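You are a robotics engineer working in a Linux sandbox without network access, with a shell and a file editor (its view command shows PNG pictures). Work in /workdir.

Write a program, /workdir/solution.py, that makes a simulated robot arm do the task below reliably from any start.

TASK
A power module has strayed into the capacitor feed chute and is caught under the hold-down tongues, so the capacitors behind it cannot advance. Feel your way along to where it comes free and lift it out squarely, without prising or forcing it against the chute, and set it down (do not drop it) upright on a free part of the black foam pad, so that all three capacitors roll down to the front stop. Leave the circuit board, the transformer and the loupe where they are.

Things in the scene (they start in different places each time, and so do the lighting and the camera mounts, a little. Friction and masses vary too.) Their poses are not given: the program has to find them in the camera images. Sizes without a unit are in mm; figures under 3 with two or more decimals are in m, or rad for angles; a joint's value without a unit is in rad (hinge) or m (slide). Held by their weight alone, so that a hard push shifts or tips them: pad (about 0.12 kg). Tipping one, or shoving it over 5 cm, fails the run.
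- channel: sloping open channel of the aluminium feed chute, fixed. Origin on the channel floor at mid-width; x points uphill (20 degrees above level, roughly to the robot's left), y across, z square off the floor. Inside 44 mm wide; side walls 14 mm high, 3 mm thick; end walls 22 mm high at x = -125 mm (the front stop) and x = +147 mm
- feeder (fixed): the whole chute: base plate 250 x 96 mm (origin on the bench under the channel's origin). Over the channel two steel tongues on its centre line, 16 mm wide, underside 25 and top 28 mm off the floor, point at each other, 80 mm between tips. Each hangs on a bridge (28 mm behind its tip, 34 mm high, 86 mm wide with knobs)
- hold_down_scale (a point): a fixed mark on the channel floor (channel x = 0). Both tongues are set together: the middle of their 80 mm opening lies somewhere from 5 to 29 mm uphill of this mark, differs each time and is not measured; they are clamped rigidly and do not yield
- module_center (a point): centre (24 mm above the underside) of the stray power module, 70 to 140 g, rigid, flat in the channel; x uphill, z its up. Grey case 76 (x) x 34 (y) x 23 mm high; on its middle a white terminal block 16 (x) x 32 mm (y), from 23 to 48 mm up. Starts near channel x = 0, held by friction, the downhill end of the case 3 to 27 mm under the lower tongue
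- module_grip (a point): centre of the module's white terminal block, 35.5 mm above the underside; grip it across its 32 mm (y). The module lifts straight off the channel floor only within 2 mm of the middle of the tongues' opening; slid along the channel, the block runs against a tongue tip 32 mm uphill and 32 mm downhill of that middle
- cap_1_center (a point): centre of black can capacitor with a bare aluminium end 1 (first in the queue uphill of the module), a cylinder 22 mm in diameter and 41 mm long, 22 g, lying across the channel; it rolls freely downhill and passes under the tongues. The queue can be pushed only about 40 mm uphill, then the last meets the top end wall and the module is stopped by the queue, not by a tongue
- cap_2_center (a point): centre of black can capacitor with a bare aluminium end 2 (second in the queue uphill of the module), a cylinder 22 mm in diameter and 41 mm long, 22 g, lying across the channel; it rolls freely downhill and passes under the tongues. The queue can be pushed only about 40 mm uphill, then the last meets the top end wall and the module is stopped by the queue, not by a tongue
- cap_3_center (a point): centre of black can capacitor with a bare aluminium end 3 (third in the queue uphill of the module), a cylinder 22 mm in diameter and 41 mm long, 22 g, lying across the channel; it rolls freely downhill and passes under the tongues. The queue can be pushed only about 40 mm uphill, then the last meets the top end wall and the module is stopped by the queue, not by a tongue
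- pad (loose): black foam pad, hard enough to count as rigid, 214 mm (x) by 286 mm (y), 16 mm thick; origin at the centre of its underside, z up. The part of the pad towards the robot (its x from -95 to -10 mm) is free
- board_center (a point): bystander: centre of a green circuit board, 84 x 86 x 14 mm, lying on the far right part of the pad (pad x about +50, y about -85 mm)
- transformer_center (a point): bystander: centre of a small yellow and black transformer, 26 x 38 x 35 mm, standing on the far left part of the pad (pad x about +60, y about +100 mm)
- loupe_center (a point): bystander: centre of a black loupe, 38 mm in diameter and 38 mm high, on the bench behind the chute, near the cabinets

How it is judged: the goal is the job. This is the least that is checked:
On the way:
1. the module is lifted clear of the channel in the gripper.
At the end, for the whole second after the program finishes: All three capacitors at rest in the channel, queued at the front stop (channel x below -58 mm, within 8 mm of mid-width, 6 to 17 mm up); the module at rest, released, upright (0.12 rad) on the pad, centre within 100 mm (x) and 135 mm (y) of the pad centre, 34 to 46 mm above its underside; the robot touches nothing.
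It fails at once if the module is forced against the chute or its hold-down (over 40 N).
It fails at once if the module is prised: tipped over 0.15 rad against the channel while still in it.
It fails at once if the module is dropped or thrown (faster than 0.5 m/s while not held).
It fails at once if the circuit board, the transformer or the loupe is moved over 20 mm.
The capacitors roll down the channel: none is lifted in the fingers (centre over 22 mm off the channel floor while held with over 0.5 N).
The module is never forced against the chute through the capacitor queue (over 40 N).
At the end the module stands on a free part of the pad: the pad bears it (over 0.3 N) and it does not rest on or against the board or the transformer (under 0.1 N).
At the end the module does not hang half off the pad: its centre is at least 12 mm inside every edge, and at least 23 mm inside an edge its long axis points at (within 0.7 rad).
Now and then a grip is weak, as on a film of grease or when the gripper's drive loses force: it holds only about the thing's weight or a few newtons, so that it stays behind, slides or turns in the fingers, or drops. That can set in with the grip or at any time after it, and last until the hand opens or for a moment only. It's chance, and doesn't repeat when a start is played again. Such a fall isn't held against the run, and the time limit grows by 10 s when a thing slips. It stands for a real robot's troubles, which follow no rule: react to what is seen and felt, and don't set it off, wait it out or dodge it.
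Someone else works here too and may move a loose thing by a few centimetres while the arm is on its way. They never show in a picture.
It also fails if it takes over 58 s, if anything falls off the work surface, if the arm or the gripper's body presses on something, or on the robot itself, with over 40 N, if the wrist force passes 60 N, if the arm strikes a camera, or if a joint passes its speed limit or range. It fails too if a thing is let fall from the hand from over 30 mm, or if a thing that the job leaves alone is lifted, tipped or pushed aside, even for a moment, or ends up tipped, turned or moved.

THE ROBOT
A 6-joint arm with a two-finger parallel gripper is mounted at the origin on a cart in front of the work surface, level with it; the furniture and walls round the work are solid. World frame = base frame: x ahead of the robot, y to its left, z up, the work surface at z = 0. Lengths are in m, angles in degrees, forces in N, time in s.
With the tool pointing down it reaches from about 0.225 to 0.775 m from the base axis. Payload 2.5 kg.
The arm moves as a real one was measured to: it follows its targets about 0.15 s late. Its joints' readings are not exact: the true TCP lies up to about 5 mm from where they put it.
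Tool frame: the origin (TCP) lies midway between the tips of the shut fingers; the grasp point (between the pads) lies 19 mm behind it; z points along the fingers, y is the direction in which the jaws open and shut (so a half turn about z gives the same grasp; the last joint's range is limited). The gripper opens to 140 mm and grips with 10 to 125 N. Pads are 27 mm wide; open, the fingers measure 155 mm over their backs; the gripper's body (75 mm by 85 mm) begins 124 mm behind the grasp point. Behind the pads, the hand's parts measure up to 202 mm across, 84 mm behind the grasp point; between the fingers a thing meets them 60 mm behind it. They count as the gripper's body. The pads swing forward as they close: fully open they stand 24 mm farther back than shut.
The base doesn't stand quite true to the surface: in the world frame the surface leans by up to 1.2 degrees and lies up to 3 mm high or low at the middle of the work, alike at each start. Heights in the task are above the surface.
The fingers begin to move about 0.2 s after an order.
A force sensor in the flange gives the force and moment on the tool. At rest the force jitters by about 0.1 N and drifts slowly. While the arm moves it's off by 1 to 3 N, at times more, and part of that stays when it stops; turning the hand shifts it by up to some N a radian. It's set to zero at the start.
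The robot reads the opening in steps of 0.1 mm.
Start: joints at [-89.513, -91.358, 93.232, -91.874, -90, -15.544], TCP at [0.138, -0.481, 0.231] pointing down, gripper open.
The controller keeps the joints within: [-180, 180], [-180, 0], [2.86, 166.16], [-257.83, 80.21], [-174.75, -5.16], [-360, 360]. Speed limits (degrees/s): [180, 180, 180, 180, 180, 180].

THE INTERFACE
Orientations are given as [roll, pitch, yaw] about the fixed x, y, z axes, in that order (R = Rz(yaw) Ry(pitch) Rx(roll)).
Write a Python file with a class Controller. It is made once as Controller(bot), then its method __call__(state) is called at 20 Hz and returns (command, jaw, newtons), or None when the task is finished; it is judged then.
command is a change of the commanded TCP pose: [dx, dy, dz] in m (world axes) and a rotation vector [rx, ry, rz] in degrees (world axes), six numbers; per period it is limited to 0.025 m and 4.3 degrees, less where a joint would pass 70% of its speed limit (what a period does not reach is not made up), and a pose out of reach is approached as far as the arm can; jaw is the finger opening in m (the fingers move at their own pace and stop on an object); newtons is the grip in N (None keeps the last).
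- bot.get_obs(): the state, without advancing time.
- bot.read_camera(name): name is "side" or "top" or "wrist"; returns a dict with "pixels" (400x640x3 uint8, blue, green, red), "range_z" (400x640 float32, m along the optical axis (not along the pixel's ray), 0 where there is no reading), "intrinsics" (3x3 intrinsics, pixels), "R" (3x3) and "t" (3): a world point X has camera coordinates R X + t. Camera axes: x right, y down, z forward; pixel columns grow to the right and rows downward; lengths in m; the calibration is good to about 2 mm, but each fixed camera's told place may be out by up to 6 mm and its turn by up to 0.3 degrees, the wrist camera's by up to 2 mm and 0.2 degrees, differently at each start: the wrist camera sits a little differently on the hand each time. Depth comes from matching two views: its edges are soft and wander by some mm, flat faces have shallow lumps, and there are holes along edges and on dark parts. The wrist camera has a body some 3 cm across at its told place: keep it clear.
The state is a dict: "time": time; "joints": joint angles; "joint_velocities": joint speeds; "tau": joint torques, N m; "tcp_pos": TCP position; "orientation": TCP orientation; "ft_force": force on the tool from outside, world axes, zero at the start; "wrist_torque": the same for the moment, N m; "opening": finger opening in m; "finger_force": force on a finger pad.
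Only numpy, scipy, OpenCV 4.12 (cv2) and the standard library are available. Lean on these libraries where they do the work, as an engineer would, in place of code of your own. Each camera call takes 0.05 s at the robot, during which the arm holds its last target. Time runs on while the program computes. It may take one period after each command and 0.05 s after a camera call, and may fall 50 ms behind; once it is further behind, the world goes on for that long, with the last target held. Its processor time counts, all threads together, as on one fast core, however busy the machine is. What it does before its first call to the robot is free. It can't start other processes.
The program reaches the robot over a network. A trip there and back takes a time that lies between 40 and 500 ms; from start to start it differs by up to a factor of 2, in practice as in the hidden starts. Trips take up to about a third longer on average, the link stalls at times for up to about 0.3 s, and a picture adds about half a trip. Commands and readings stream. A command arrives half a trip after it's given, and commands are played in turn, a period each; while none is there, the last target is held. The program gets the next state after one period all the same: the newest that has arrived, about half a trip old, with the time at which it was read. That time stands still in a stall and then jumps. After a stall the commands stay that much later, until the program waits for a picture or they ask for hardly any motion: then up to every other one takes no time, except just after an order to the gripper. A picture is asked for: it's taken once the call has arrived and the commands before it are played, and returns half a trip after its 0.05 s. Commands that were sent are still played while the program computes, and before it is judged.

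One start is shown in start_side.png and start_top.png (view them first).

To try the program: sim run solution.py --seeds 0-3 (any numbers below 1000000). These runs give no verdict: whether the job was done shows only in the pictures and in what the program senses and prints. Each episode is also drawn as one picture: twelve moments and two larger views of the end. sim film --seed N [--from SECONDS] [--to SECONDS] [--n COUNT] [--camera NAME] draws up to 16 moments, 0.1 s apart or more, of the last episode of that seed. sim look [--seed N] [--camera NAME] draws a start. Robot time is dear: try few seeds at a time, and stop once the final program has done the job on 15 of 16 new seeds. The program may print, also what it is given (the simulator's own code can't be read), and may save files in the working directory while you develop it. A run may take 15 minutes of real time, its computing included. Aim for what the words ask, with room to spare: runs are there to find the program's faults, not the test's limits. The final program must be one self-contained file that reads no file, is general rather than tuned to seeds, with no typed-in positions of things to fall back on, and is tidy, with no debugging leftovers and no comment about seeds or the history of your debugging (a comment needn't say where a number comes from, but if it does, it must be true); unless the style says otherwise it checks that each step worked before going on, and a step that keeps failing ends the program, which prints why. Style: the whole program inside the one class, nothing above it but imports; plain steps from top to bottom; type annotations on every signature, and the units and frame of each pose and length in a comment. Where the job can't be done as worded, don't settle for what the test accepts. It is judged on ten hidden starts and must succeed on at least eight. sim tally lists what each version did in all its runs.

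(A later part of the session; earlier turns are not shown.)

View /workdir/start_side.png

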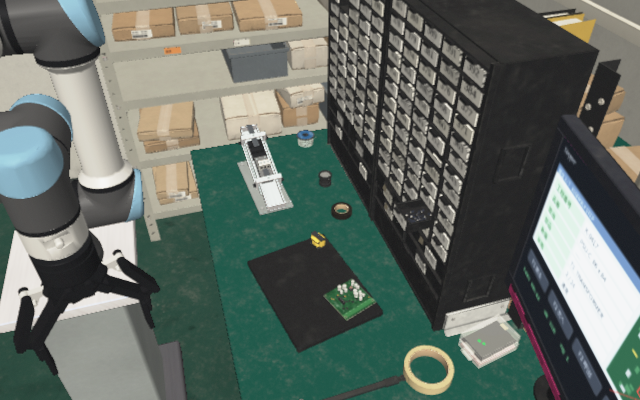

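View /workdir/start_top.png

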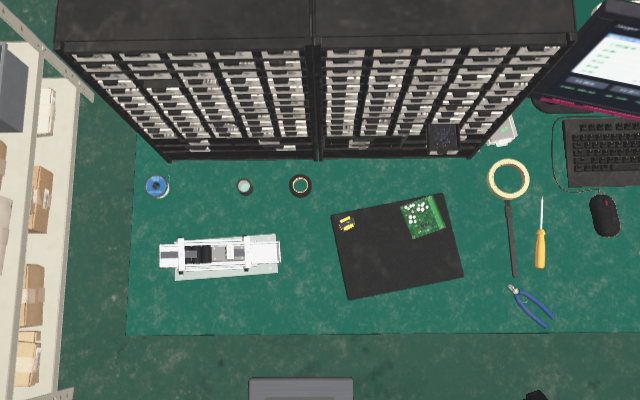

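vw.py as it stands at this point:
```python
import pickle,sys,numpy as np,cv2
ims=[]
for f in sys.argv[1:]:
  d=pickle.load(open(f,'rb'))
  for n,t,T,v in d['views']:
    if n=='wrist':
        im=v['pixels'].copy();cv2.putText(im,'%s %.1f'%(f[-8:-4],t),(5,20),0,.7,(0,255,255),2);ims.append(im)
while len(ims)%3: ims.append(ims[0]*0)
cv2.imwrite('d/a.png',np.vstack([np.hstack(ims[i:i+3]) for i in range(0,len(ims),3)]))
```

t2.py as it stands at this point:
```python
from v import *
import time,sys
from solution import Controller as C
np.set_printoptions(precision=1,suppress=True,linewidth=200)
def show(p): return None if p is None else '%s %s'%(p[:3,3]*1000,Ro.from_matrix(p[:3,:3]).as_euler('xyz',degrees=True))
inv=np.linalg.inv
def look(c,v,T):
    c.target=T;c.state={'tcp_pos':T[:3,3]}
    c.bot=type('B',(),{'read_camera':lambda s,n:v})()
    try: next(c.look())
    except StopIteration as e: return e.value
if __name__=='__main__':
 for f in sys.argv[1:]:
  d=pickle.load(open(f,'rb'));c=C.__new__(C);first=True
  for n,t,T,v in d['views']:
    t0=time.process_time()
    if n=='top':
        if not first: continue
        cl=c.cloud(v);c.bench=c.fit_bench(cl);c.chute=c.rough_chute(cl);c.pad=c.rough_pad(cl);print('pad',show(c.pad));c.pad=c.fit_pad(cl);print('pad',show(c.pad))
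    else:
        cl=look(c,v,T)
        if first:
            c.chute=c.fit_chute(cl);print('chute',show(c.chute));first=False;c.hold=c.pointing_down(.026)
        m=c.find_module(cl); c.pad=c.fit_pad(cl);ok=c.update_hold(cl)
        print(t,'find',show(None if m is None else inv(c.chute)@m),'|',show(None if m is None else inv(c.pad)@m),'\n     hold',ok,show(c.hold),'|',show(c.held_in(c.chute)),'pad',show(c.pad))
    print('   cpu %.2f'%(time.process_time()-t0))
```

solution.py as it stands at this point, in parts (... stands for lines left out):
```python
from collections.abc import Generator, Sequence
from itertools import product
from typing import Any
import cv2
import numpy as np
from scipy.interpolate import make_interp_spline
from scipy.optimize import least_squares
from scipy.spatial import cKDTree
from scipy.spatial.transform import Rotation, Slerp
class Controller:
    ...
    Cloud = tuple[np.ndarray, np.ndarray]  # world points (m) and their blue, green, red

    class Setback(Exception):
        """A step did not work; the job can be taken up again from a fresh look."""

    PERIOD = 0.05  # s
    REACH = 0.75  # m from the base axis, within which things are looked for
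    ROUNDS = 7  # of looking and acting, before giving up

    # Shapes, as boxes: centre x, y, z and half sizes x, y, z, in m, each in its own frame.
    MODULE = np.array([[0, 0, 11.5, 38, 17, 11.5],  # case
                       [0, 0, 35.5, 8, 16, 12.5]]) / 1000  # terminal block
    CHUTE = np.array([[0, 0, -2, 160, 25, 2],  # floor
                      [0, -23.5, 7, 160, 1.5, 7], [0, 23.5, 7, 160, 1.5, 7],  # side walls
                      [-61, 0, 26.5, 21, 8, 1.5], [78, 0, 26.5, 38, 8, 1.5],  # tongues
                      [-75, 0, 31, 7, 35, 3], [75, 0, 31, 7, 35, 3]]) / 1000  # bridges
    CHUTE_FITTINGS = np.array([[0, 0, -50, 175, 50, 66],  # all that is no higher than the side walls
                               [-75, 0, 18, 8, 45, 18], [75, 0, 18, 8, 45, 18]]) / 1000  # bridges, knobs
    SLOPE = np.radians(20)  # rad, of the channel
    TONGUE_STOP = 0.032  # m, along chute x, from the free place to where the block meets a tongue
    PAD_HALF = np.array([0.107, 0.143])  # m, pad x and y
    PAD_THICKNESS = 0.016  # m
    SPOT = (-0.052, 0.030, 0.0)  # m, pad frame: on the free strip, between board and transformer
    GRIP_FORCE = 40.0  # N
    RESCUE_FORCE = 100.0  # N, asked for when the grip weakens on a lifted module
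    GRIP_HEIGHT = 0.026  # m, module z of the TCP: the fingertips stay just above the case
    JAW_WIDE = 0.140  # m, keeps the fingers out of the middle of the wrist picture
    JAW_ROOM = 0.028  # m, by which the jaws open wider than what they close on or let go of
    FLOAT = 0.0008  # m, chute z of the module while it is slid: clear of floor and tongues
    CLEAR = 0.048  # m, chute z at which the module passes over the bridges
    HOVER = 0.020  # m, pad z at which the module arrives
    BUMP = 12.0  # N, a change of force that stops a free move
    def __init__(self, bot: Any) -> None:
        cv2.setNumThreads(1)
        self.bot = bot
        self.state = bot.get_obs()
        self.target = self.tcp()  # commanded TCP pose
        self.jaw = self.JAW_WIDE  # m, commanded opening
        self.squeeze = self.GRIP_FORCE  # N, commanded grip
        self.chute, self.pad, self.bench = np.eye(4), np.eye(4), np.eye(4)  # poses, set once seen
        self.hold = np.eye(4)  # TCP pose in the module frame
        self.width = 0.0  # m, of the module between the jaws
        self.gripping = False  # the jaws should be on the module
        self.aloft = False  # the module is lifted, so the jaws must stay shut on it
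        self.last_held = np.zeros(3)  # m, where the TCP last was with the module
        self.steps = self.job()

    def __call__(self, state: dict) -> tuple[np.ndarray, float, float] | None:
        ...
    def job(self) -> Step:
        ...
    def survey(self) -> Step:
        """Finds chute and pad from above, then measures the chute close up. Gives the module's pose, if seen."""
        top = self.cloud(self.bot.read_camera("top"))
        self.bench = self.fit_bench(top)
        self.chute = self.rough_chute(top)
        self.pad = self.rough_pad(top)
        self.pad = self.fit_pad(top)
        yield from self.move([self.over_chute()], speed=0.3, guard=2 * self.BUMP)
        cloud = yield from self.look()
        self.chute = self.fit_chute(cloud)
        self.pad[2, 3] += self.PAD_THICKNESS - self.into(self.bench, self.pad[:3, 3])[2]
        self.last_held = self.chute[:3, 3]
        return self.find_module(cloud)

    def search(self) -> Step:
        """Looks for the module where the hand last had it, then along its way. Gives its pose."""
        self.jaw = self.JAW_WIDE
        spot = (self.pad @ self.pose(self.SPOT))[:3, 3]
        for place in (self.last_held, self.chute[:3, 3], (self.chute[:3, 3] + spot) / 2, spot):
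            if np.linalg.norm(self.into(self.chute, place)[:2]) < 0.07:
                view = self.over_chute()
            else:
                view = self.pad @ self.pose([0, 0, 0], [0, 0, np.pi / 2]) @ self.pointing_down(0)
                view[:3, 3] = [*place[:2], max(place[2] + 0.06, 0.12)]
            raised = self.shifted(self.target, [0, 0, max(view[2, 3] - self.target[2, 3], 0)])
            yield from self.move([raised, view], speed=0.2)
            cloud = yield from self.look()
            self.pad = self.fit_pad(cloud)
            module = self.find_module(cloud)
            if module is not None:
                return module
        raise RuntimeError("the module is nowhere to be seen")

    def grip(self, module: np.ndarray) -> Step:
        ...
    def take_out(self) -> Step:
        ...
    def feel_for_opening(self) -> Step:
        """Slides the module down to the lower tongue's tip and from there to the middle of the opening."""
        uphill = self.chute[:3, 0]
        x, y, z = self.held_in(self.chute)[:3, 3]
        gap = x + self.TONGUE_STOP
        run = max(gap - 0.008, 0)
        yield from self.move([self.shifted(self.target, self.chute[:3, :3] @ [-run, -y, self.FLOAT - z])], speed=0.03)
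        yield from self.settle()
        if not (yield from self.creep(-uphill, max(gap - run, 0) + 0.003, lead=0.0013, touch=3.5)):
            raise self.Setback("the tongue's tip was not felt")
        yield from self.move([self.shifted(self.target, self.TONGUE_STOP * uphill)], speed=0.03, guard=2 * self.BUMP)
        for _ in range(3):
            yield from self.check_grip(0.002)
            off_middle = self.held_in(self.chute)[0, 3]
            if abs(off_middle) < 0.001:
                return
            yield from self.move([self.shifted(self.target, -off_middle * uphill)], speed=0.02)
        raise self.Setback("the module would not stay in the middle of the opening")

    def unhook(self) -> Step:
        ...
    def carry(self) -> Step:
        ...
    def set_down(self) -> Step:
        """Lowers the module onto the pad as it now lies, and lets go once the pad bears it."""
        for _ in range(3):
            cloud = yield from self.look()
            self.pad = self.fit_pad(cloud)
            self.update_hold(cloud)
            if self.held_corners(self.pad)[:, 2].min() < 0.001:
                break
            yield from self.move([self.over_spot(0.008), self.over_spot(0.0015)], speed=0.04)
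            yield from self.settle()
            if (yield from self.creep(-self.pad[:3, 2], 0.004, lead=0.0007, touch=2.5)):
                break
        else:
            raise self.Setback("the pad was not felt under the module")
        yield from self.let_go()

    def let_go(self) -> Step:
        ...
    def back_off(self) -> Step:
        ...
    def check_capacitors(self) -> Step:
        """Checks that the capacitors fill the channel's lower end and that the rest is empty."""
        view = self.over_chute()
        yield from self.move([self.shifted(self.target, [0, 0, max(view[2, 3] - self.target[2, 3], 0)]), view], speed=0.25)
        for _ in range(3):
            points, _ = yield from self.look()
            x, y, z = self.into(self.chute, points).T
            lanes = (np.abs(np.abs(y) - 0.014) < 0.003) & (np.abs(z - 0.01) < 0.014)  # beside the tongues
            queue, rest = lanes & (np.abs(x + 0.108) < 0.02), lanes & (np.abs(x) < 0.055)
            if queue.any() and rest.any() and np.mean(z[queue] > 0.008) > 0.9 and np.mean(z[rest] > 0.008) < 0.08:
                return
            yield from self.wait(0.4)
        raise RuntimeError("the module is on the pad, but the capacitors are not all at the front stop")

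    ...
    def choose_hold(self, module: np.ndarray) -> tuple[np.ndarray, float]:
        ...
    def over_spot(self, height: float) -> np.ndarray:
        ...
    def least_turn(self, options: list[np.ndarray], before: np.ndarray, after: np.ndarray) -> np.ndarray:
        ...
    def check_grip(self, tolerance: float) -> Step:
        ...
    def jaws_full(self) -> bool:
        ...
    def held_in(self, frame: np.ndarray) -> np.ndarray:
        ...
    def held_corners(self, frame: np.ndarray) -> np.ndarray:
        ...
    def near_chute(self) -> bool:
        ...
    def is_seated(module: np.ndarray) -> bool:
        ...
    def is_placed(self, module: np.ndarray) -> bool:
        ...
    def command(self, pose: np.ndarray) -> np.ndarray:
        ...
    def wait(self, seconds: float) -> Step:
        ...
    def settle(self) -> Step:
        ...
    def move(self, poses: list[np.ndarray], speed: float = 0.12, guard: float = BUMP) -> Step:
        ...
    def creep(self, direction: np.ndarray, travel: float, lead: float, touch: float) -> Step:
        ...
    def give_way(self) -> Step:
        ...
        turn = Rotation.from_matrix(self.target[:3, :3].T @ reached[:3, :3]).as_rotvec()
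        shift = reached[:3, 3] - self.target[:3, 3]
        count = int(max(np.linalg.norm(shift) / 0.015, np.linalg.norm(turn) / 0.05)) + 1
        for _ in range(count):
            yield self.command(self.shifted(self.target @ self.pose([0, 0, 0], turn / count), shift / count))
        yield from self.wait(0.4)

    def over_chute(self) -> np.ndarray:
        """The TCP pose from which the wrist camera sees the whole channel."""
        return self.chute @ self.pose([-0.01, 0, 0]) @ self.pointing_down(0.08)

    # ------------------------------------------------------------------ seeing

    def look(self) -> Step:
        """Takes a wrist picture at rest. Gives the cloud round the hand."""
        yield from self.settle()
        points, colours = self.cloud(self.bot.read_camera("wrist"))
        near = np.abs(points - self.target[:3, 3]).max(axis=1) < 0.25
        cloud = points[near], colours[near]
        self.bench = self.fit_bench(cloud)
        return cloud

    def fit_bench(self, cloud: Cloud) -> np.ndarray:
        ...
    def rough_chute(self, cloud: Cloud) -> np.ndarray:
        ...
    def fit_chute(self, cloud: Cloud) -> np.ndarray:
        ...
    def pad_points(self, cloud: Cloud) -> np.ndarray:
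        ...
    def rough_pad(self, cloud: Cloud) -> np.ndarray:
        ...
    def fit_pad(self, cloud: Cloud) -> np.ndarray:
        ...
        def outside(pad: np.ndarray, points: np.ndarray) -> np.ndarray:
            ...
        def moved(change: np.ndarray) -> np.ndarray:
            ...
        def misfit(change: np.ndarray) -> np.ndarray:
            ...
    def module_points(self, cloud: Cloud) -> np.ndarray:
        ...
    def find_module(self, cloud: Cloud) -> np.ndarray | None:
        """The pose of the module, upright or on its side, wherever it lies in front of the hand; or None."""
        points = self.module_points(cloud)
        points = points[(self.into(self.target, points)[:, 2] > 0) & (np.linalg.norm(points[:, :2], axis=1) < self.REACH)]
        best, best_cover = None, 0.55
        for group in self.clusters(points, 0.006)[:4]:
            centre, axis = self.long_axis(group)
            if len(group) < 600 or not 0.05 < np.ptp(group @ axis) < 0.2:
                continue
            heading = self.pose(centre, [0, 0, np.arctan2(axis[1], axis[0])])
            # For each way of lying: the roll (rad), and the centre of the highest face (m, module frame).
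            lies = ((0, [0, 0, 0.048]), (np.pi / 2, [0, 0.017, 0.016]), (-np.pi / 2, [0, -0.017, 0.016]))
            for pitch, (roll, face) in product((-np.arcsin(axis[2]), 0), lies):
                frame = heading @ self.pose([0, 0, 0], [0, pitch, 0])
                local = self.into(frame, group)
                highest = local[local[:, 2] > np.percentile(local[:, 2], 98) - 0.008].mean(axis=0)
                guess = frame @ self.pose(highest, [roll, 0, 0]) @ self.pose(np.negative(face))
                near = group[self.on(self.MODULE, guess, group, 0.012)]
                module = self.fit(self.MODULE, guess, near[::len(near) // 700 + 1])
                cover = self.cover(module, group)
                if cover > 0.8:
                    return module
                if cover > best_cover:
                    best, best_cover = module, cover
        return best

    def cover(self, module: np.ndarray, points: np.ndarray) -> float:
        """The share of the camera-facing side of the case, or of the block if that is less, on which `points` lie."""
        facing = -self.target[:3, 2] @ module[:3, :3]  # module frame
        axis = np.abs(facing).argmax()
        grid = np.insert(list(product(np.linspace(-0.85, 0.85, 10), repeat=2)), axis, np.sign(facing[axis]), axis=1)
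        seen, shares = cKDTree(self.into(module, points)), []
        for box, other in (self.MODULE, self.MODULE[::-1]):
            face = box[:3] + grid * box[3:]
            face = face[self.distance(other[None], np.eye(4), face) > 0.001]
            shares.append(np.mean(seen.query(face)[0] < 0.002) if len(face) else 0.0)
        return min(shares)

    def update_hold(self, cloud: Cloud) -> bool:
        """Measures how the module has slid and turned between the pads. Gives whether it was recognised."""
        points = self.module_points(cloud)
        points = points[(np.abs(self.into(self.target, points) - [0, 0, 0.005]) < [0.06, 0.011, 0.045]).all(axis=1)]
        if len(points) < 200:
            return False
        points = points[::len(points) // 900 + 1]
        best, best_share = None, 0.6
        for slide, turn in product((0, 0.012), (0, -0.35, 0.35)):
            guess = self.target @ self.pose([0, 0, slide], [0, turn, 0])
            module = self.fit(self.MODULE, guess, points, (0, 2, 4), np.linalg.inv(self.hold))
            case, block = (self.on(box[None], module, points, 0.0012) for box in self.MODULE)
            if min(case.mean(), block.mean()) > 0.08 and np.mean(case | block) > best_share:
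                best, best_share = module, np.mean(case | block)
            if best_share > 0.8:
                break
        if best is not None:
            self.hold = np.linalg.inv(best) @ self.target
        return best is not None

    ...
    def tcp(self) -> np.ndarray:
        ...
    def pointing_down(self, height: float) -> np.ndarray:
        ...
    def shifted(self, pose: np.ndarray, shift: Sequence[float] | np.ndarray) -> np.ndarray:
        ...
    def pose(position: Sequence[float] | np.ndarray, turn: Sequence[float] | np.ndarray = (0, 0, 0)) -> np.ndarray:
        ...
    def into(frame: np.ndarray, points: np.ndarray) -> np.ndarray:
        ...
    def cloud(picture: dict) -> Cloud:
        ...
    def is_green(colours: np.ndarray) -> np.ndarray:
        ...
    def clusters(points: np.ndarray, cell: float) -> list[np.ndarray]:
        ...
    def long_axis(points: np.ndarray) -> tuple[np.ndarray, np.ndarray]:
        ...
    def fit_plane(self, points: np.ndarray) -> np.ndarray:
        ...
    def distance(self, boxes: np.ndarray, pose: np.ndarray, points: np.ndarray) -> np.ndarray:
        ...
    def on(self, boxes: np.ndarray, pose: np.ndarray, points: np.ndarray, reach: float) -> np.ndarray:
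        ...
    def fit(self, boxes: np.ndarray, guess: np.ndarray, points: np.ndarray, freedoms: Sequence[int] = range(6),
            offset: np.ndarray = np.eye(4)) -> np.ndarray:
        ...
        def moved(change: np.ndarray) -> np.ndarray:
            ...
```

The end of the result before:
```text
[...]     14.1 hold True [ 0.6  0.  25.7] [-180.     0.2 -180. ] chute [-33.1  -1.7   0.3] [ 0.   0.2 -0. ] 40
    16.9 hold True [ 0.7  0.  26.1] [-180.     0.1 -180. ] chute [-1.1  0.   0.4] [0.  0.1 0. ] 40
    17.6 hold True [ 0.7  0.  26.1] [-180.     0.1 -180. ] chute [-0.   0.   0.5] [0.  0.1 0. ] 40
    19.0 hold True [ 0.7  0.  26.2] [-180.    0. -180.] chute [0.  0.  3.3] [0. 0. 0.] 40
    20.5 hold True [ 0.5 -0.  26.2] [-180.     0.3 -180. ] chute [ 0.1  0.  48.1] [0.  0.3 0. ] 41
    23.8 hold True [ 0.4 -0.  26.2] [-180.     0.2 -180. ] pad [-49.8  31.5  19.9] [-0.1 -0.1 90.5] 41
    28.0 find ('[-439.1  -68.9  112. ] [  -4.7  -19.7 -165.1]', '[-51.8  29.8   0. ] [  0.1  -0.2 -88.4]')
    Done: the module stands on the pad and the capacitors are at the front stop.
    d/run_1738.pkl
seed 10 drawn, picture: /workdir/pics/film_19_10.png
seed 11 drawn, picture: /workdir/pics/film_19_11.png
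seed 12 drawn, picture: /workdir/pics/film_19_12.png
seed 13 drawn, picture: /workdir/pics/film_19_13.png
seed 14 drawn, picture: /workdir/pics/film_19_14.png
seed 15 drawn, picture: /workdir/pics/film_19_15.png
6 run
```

```bash
cd /workdir; python3 - <<'E'
s=open('solution.py').read()
s=s.replace('''        for _ in range(3):
            yield from self.check_grip(0.002)
            off_middle = self.held_in(self.chute)[0, 3]
            if abs(off_middle) < 0.001:
''','''        # Touch is finer than the camera, but counts only within 1 mm of it: a capacitor may have been felt.
        middle = np.clip(self.held_in(self.chute)[0, 3], -0.001, 0.001)  # m, chute x
        for _ in range(3):
            yield from self.check_grip(0.002)
            off_middle = self.held_in(self.chute)[0, 3] - middle
            if abs(off_middle) < 0.0007:
''')
open('solution.py','w').write(s)
E
cat > inj.txt <<'E'

_B2 = Controller
class Controller(_B2):
    t_inj = None
    def __call__(s, st):
        out = super().__call__(st)
        if out is None: return None
        if s.t_inj is None and s.aloft:
            p = s.held_in(s.chute)[:3, 3]
            if COND:
                s.t_inj = st['time']; print('INJECT', st['time'], p)
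        if s.t_inj is not None and st['time'] < s.t_inj + 0.35: return out[0], 0.042, out[2]
        return out
E
(cat solution.py wrap.txt; sed 's/COND/p[0] < -0.23/' inj.txt) > dbg.py; sim run dbg.py --seeds 16
(cat solution.py wrap.txt; sed 's/COND/p[2] > 0.047/' inj.txt) > dbg.py; sim run dbg.py --seeds 17
(cat solution.py wrap.txt; sed 's/COND/p[0] < -0.09/' inj.txt) > dbg.py; sim run dbg.py --seeds 18
```

```text
seed 16: ran (32.92 s, 0.43 s of it while the program computed)
  peaks (forces smoothed over 0.04 s; joint_speed as a share of its limit): {'wrist_N': 8.21, 'joint_speed': 0.35}
  printed:
    3.1 find ('[-31.9   0.1  -0. ] [  0.1   0.  178.8]', '[ 56.7 419.5  33.2] [  -0.4   20.4 -105.3]')
    6.1 hold True [ 0.7 -0.  25.8] [180.   0. 180.] chute [-32.6   0.1   0.2] [-0.  0.  0.] 41
    8.8 hold True [ 1.  -0.  26.1] [180.   0. 180.] chute [-0.9  0.   0.5] [-0.  0.  0.] 40
    10.3 hold True [ 0.8 -0.  26.2] [180.   0. 180.] chute [-0.7  0.   3.4] [-0.  0.  0.] 40
    11.8 hold True [ 0.9 -0.  26.3] [180.    0.3 180. ] chute [-1.   0.  47.9] [-0.   0.3  0. ] 41
    INJECT 13.3583 [-0.23454673  0.00452981  0.0766467 ]
    13.79 weak True 0.0 ['carry', 'move']
    At 13.9 s the module is not in the fingers; trying again.
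    13.86 weak False 0.0 ['back_off', 'let_go']
    16.4 find ('[-276.7   11.    37.6] [ 2.8 20.   7.9]', '[-15.9 185.2 -15.3] [ 0.3  0.1 84.3]')
    19.3 hold True [ 0.5  0.  26. ] [-180.    -0.1 -180. ] pad [-16.  184.7 -15.3] [ 0.3  0.1 84.3] 40
    21.3 hold True [ 0.3  0.  26.8] [-180.    -0.2 -180. ] pad [-15.9 185.  -13. ] [ 0.3 -0.  84.3] 39
    23.0 hold True [ 0.3  0.  26.8] [-180.    -0.1 -180. ] pad [-15.9 185.   40. ] [ 0.3  0.  84.3] 39
    24.8 hold True [ 0.4  0.  26.8] [180.   -0.1 180. ] pad [-54.5  26.9  19.5] [ 0.  -0.1 89.8] 39
    28.9 find ('[-417.3    9.2  105.8] [ 5.1 19.3 16.4]', '[-52.9  31.3  -0. ] [-0.2 -0.1 92.5]')
    Done: the module stands on the pad and the capacitors are at the front stop.
    d/run_5847.pkl
seed 16 drawn, picture: /workdir/pics/film_20_16.png
1 run
seed 17: ran (27.62 s, 1.13 s of it while the program computed)
  peaks (forces smoothed over 0.04 s; joint_speed as a share of its limit): {'wrist_N': 6.96, 'joint_speed': 0.34}
  printed:
    2.9 find ('[-32.2  -0.5   0.1] [-0.6  0.  -1. ]', '[ 64.9 372.4  37.3] [ -0.2 -20.2  81.1]')
    5.6 hold True [ 0.2  0.  25.8] [-180.     0.3 -180. ] chute [-32.5  -0.5   0.2] [0.  0.3 0. ] 41
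    At 5.9 s the grip is weak; trying again.
    7.8 find ('[-32.1  -0.1   0. ] [-0.3  0.3 -0.1]', '[ 64.6 372.6  37.3] [ -0.2 -19.9  82. ]')
    10.3 hold True [ 0.4 -0.  25.8] [-180.     0.2 -180. ] chute [-32.5  -0.1   0.2] [ 0.   0.2 -0. ] 41
    At 10.6 s the grip is weak; trying again.
    12.3 find ('[-32.2   0.    0.1] [-0.2  0.1  0.4]', '[ 64.4 372.5  37.3] [ -0.3 -20.1  82.5]')
    14.8 hold True [ 0.1  0.  25.8] [-180.     0.2 -180. ] chute [-32.3   0.    0.2] [ 0.   0.2 -0. ] 41
    17.3 hold True [ 0.2  0.  26.2] [-180.     0.1 -180. ] chute [-0.5  0.   0.4] [ 0.   0.1 -0. ] 40
    18.6 hold True [ 0.3  0.  26.3] [-180.   -0. -180.] chute [-0.5 -0.   3.3] [ 0. -0. -0.] 40
    INJECT 19.6333 [-0.00050785 -0.          0.0476771 ]
    19.98 weak True 24.5 ['take_out', 'settle']
    At 20.0 s the module is not in the fingers; trying again.
    20.03 weak False 0.0 ['back_off', 'let_go']
    21.9 find None
    22.4 find None
    24.1 find None
    25.9 find None
    Stopped: the module is nowhere to be seen.
    d/run_1832.pkl
seed 17 drawn, picture: /workdir/pics/film_21_17.png
1 run
seed 18: ran (38.28 s, 0.5 s of it while the program computed)
  peaks (forces smoothed over 0.04 s; joint_speed as a share of its limit): {'wrist_N': 7.6, 'joint_speed': 0.38}
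  printed:
    3.3 find ('[-32.4   0.6   0. ] [  -0.4    0.  -179.4]', '[-34.4 413.3  33.9] [  -0.2   20.1 -106.8]')
    6.2 hold True [ 0.   0.  25.9] [-180.    0. -180.] chute [-32.4   0.6   0.1] [ 0.  0. -0.] 40
    At 7.5 s the grip is weak; trying again.
    9.2 find ('[-32.1   0.7   0.1] [  0.2  -0.3 179.4]', '[-34.4 413.5  34. ] [  -0.1   19.7 -108.1]')
    11.8 hold True [ 0.4 -0.  25.8] [180.    0.3 180. ] chute [-32.7   0.7   0.2] [0.  0.3 0. ] 41
    14.5 hold True [ 0.5 -0.  26.3] [180.    0.1 180. ] chute [-0.7  0.   0.3] [ 0.   0.1 -0. ] 40
    15.9 hold True [ 0.5 -0.  26.3] [180.   -0.1 180. ] chute [-0.6  0.   3.3] [ 0.  -0.1 -0. ] 40
    17.4 hold True [ 0.4 -0.  26.3] [180.    0.1 180. ] chute [-0.6  0.  48.1] [ 0.   0.1 -0. ] 41
    INJECT 18.3083 [-0.09005847  0.          0.04808487]
    18.67 weak True 1.1 ['carry', 'move']
    At 18.7 s the module is not in the fingers; trying again.
    18.72 weak False 0.0 ['back_off', 'let_go']
    21.0 find ('[-261.6    9.2   27.8] [-2.8 19.8 -6.4]', '[-109.9  201.3  -18.6] [-0.6 -0.1 66.6]')
    24.7 hold True [-0.2 -0.  25.8] [180.    0.2 180. ] pad [-109.9  201.4  -18.4] [-0.6  0.1 66.6] 40
    26.5 hold True [-0.2  0.  26.5] [180.    0.1 180. ] pad [-109.9  201.4  -16.1] [-0.6 -0.1 66.6] 40
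    28.2 hold True [-0.1  0.  26.5] [180.    0.1 180. ] pad [-109.9  201.4   40.1] [-0.6 -0.  66.6] 40
    30.1 hold True [-0.2  0.  26.5] [180.  -0. 180.] pad [-45.5  32.8  22.1] [ 0.3 -0.2 89.1] 40
    34.2 find ('[-397.4  -91.9   95.1] [ 5.4 19.3 18.2]', '[-54.   30.8  -0. ] [-0.3 -0.  90.1]')
    Done: the module stands on the pad and the capacitors are at the front stop.
    d/run_3482.pkl
seed 18 drawn, picture: /workdir/pics/film_22_18.png
1 run
```

```bash
cd /workdir; python3 vw.py d/run_1832.pkl; python3 -c "
import cv2;a=cv2.imread('d/a.png');cv2.imwrite('d/a.png',a[800:])"; sim film --seed 17 --from 19.7 --to 21.2 --n 12 --camera wrist
```

View /workdir/d/a.png

```text
picture: /workdir/pics/part_0_17.png
```

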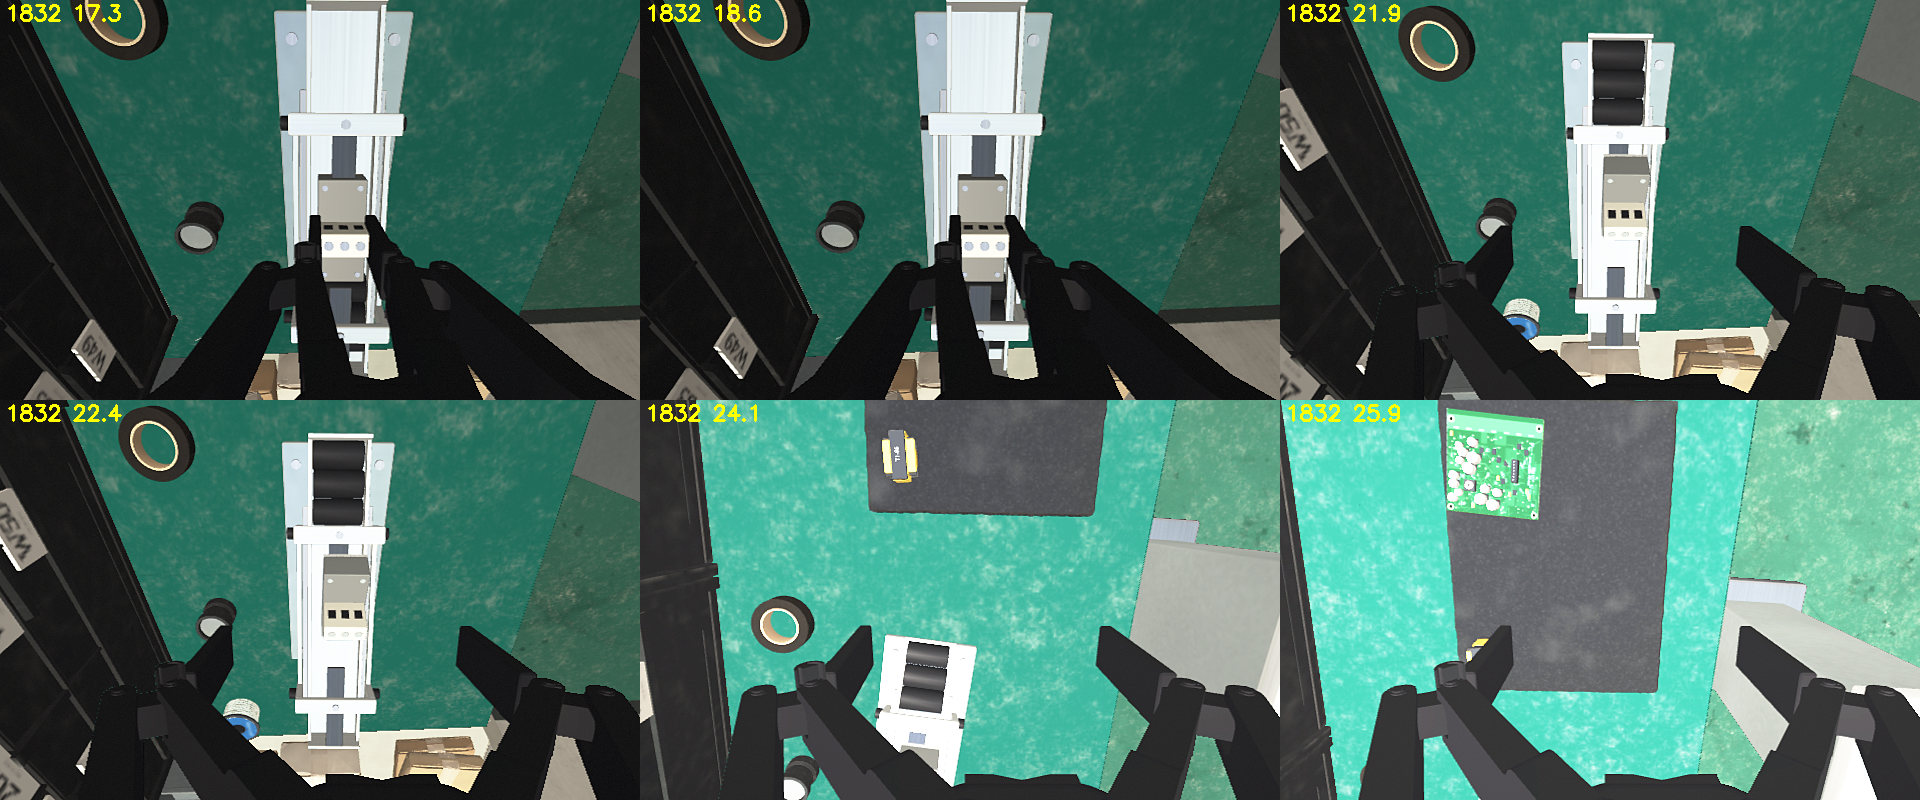

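```bash
cd /workdir; python3 - <<'E'
s=open('solution.py').read()
a=s.index("    def cover(");b=s.index("    def update_hold")
s=s[:a]+'''    def cover(self, module: np.ndarray, points: np.ndarray) -> float:
        """The share of the case's surface in plain view, or of the block's if that is less, on which `points` lie."""
        to_eye = self.into(module, self.eye)
        to_eye /= np.linalg.norm(to_eye)
        square = list(product(np.linspace(-0.85, 0.85, 10), repeat=2))
        grid = np.vstack([np.insert(square, axis, np.sign(to_eye[axis]), axis=1)
                          for axis in np.flatnonzero(np.abs(to_eye) > 0.55)])
        seen, shares = cKDTree(self.into(module, points)), []
        for box, other in (self.MODULE, self.MODULE[::-1]):
            faces = box[:3] + grid * box[3:]
            sight_lines = faces[:, None] + np.linspace(0, 0.05, 15)[:, None] * to_eye
            hidden = self.distance(other[None], np.eye(4), sight_lines.reshape(-1, 3)).reshape(len(faces), -1) < 0.001
            faces = faces[~hidden.any(axis=1)]
            shares.append(np.mean(seen.query(faces)[0] < 0.002) if len(faces) > 20 else 0.0)
        return min(shares)

'''+s[b:]
s=s.replace('''        points, colours = self.cloud(self.bot.read_camera("wrist"))
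''','''        picture = self.bot.read_camera("wrist")
        self.eye = -picture["t"] @ picture["R"]
        points, colours = self.cloud(picture)
''')
s=s.replace("        self.steps = self.job()","        self.eye = np.zeros(3)  # m, where the wrist camera took its last picture\n        self.steps = self.job()")
s=s.replace("product((-np.arcsin(axis[2]), 0), lies)","product((-np.arcsin(axis[2]), 0, -0.35, 0.35), lies)")
s=s.replace("not 0.05 < np.ptp(group @ axis) < 0.2","not 0.04 < np.ptp(group @ axis) < 0.2")
a=s.index("        spot = (self.pad @ self.pose(self.SPOT))");b=s.index("            cloud = yield from self.look()\n            self.pad = self.fit_pad(cloud)\n            module")
s=s[:a]+'''        chute, spot = self.chute[:3, 3], (self.pad @ self.pose(self.SPOT))[:3, 3]
        views = [self.over_bench(place) for place in (self.last_held, (chute + spot) / 2, spot, chute)]
        if np.linalg.norm(self.into(self.chute, self.last_held)[:2]) < 0.07:
            views.insert(0, self.over_chute())
        for view in views:
            yield from self.rise_to(view)
'''+s[b:]
s=s.replace('''        view = self.over_chute()
        yield from self.move([self.shifted(self.target, [0, 0, max(view[2, 3] - self.target[2, 3], 0)]), view], speed=0.25)
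''','''        yield from self.rise_to(self.over_chute())
''')
s=s.replace('''    def over_chute(self)''','''    def rise_to(self, pose: np.ndarray) -> Step:
        """Takes the empty hand to the TCP pose `pose`, going up first."""
        raised = self.shifted(self.target, [0, 0, max(pose[2, 3] - self.target[2, 3], 0)])
        yield from self.move([raised, pose], speed=0.2)

    def over_bench(self, place: np.ndarray) -> np.ndarray:
        """The upright TCP pose, higher than the chute, from which the wrist camera sees round `place` (m)."""
        turn = self.pad @ self.pose([0, 0, 0], [0, 0, np.pi / 2]) @ self.pointing_down(0)
        return self.shifted(turn, [*place[:2], max(place[2] + 0.04, 0.15)] - turn[:3, 3])

    def over_chute(self)''')
s=s.replace("ROUNDS = 7","ROUNDS = 9")
open('solution.py','w').write(s)
E
cat > t4.py <<'E'
from t2 import *
for f in sys.argv[1:]:
  d=pickle.load(open(f,'rb'));c=C.__new__(C);c.chute=d['chute'];c.pad=d['pad']
  for n,t,T,v in d['views'][1:]:
    op=min(d['log'],key=lambda l:abs(l[0]['time']-t))[0]['opening']
    if op<.1: continue
    cl=look(c,v,T);t0=time.process_time();m=c.find_module(cl);dt=time.process_time()-t0
    print(f,t,'%.2f'%dt,None if m is None else (show(inv(c.chute)@m),round(c.cover(m,c.module_points(cl)),2)))
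E
export OPENBLAS_NUM_THREADS=1; python3 t4.py d/run_*.pkl
```

```text
d/run_0414.pkl 3.2333 0.31 ('[-32.1   0.2  -0. ] [ -0.2  -0.  179.1]', np.float64(0.77))
d/run_1738.pkl 3.2333 0.29 ('[-32.2   0.7  -0. ] [  -0.2   -0.1 -179.7]', np.float64(0.77))
d/run_1738.pkl 11.3833 0.28 ('[-32.5  -1.7  -0. ] [   0.2   -0.1 -179.2]', np.float64(0.76))
d/run_1738.pkl 28.0417 0.04 ('[-439.1  -68.9  112. ] [  -4.7  -19.7 -165.1]', np.float64(1.0))
d/run_1738.pkl 30.6167 0.24 None
d/run_1832.pkl 2.9417 0.28 ('[-32.2  -0.5   0.1] [-0.6  0.  -1. ]', np.float64(0.77))
d/run_1832.pkl 7.7583 0.31 ('[-32.1  -0.1   0. ] [-0.3  0.3 -0.1]', np.float64(0.76))
d/run_1832.pkl 12.3417 0.28 ('[-32.2   0.    0.1] [-0.2  0.1  0.4]', np.float64(0.77))
d/run_1832.pkl 21.875 0.13 ('[-29.4   4.4  20.9] [  0.1 -33.3 179.5]', np.float64(0.96))
d/run_1832.pkl 22.4 0.12 ('[-29.5   4.5  21. ] [  0.1 -33.2 179.6]', np.float64(0.97))
d/run_1832.pkl 24.125 0.56 None
d/run_1832.pkl 25.9417 0.26 None
d/run_2044.pkl 3.3167 0.52 ('[-32.5  -0.5  -0. ] [  0.4   0.1 178.1]', np.float64(0.77))
d/run_2170.pkl 3.3583 0.31 ('[-32.3  -0.1   0. ] [  0.1  -0.2 179.9]', np.float64(0.77))
d/run_2170.pkl 18.425 0.03 ('[-429.3   82.8  109.4] [  4.6 -19.6 167.1]', np.float64(1.0))
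d/run_2170.pkl 20.9667 0.03 None
d/run_2305.pkl 3.075 0.30 ('[-32.7   0.4   0. ] [-0.3  0.1 -1.3]', np.float64(0.74))
d/run_2305.pkl 17.975 0.03 ('[-401.9   -0.3   96.2] [  -7.   -18.8 -158.5]', np.float64(1.0))
d/run_2305.pkl 20.2583 0.03 None
d/run_2904.pkl 3.0417 0.29 ('[-32.4   0.4   0. ] [   0.2   -0.1 -179.6]', np.float64(0.77))
d/run_2904.pkl 18.7833 0.03 ('[-371.3  -57.4   81.1] [  -2.5  -20.  -171.7]', np.float64(1.0))
d/run_2904.pkl 21.1583 0.03 None
d/run_3482.pkl 3.3417 0.30 ('[-32.4   0.6   0. ] [  -0.4    0.  -179.4]', np.float64(0.77))
d/run_3482.pkl 9.25 0.52 ('[-31.8   0.7  -0. ] [  0.3  -0.1 178.4]', np.float64(0.74))
d/run_3482.pkl 20.975 0.04 ('[-261.6    9.2   27.8] [-2.8 19.8 -6.4]', np.float64(0.99))
d/run_3482.pkl 34.2417 0.03 ('[-397.4  -91.9   95.1] [ 5.4 19.3 18.2]', np.float64(1.0))
d/run_3482.pkl 36.6917 0.03 None
d/run_4207.pkl 3.1417 0.30 ('[-32.1  -0.4   0. ] [   0.6   -0.  -179.7]', np.float64(0.77))
d/run_4207.pkl 18.7083 0.03 ('[-452.1  -49.6  111.9] [  -0.2  -20.1 -178.2]', np.float64(1.0))
d/run_4207.pkl 21.3417 0.02 None
d/run_5847.pkl 3.15 0.47 ('[-31.9   0.1  -0. ] [  0.1   0.  178.8]', np.float64(0.77))
d/run_5847.pkl 16.3583 0.03 ('[-276.7   11.    37.6] [ 2.8 20.   7.9]', np.float64(0.99))
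d/run_5847.pkl 28.85 0.03 ('[-417.3    9.2  105.8] [ 5.1 19.3 16.4]', np.float64(1.0))
d/run_5847.pkl 31.3167 0.31 None
d/run_6343.pkl 3.3333 0.29 ('[-32.4   0.    0.1] [  0.1   0.  179.7]', np.float64(0.77))
d/run_6343.pkl 19.9417 0.03 ('[-408.8   41.2   93.9] [-1.9 20.1 -2.8]', np.float64(1.0))
d/run_6343.pkl 22.675 0.03 None
d/run_7608.pkl 3.0917 0.26 ('[-32.2  -0.    0. ] [-0.5  0.   0.6]', np.float64(0.77))
d/run_7608.pkl 17.7917 0.03 ('[-356.8  141.6   78.5] [-3.  19.9 -7.3]', np.float64(1.0))
d/run_7608.pkl 20.0583 0.03 None
d/run_8084.pkl 3.2167 0.32 ('[-32.3   0.1   0. ] [ 0.4 -0.   0.3]', np.float64(0.76))
d/run_8084.pkl 17.7167 0.03 ('[-428.     5.8  103.7] [  -6.2  -19.1 -161.6]', np.float64(1.0))
d/run_8084.pkl 20.1167 0.03 None
d/run_8877.pkl 3.0333 0.47 ('[-31.9   0.1   0. ] [0.3 0.  0.2]', np.float64(0.77))
d/run_8877.pkl 17.4333 0.04 ('[-323.5  116.2   70.7] [-0.9 19.9 -1.4]', np.float64(0.98))
d/run_8877.pkl 19.5 0.51 None
d/run_9782.pkl 3.225 0.29 ('[-32.2   0.3   0. ] [-0.5  0.2  0.3]', np.float64(0.76))
d/run_9782.pkl 18.8917 0.04 ('[-366.9  -13.1   82. ] [   0.2  -20.2 -179.2]', np.float64(1.0))
d/run_9782.pkl 21.4 0.03 None
```

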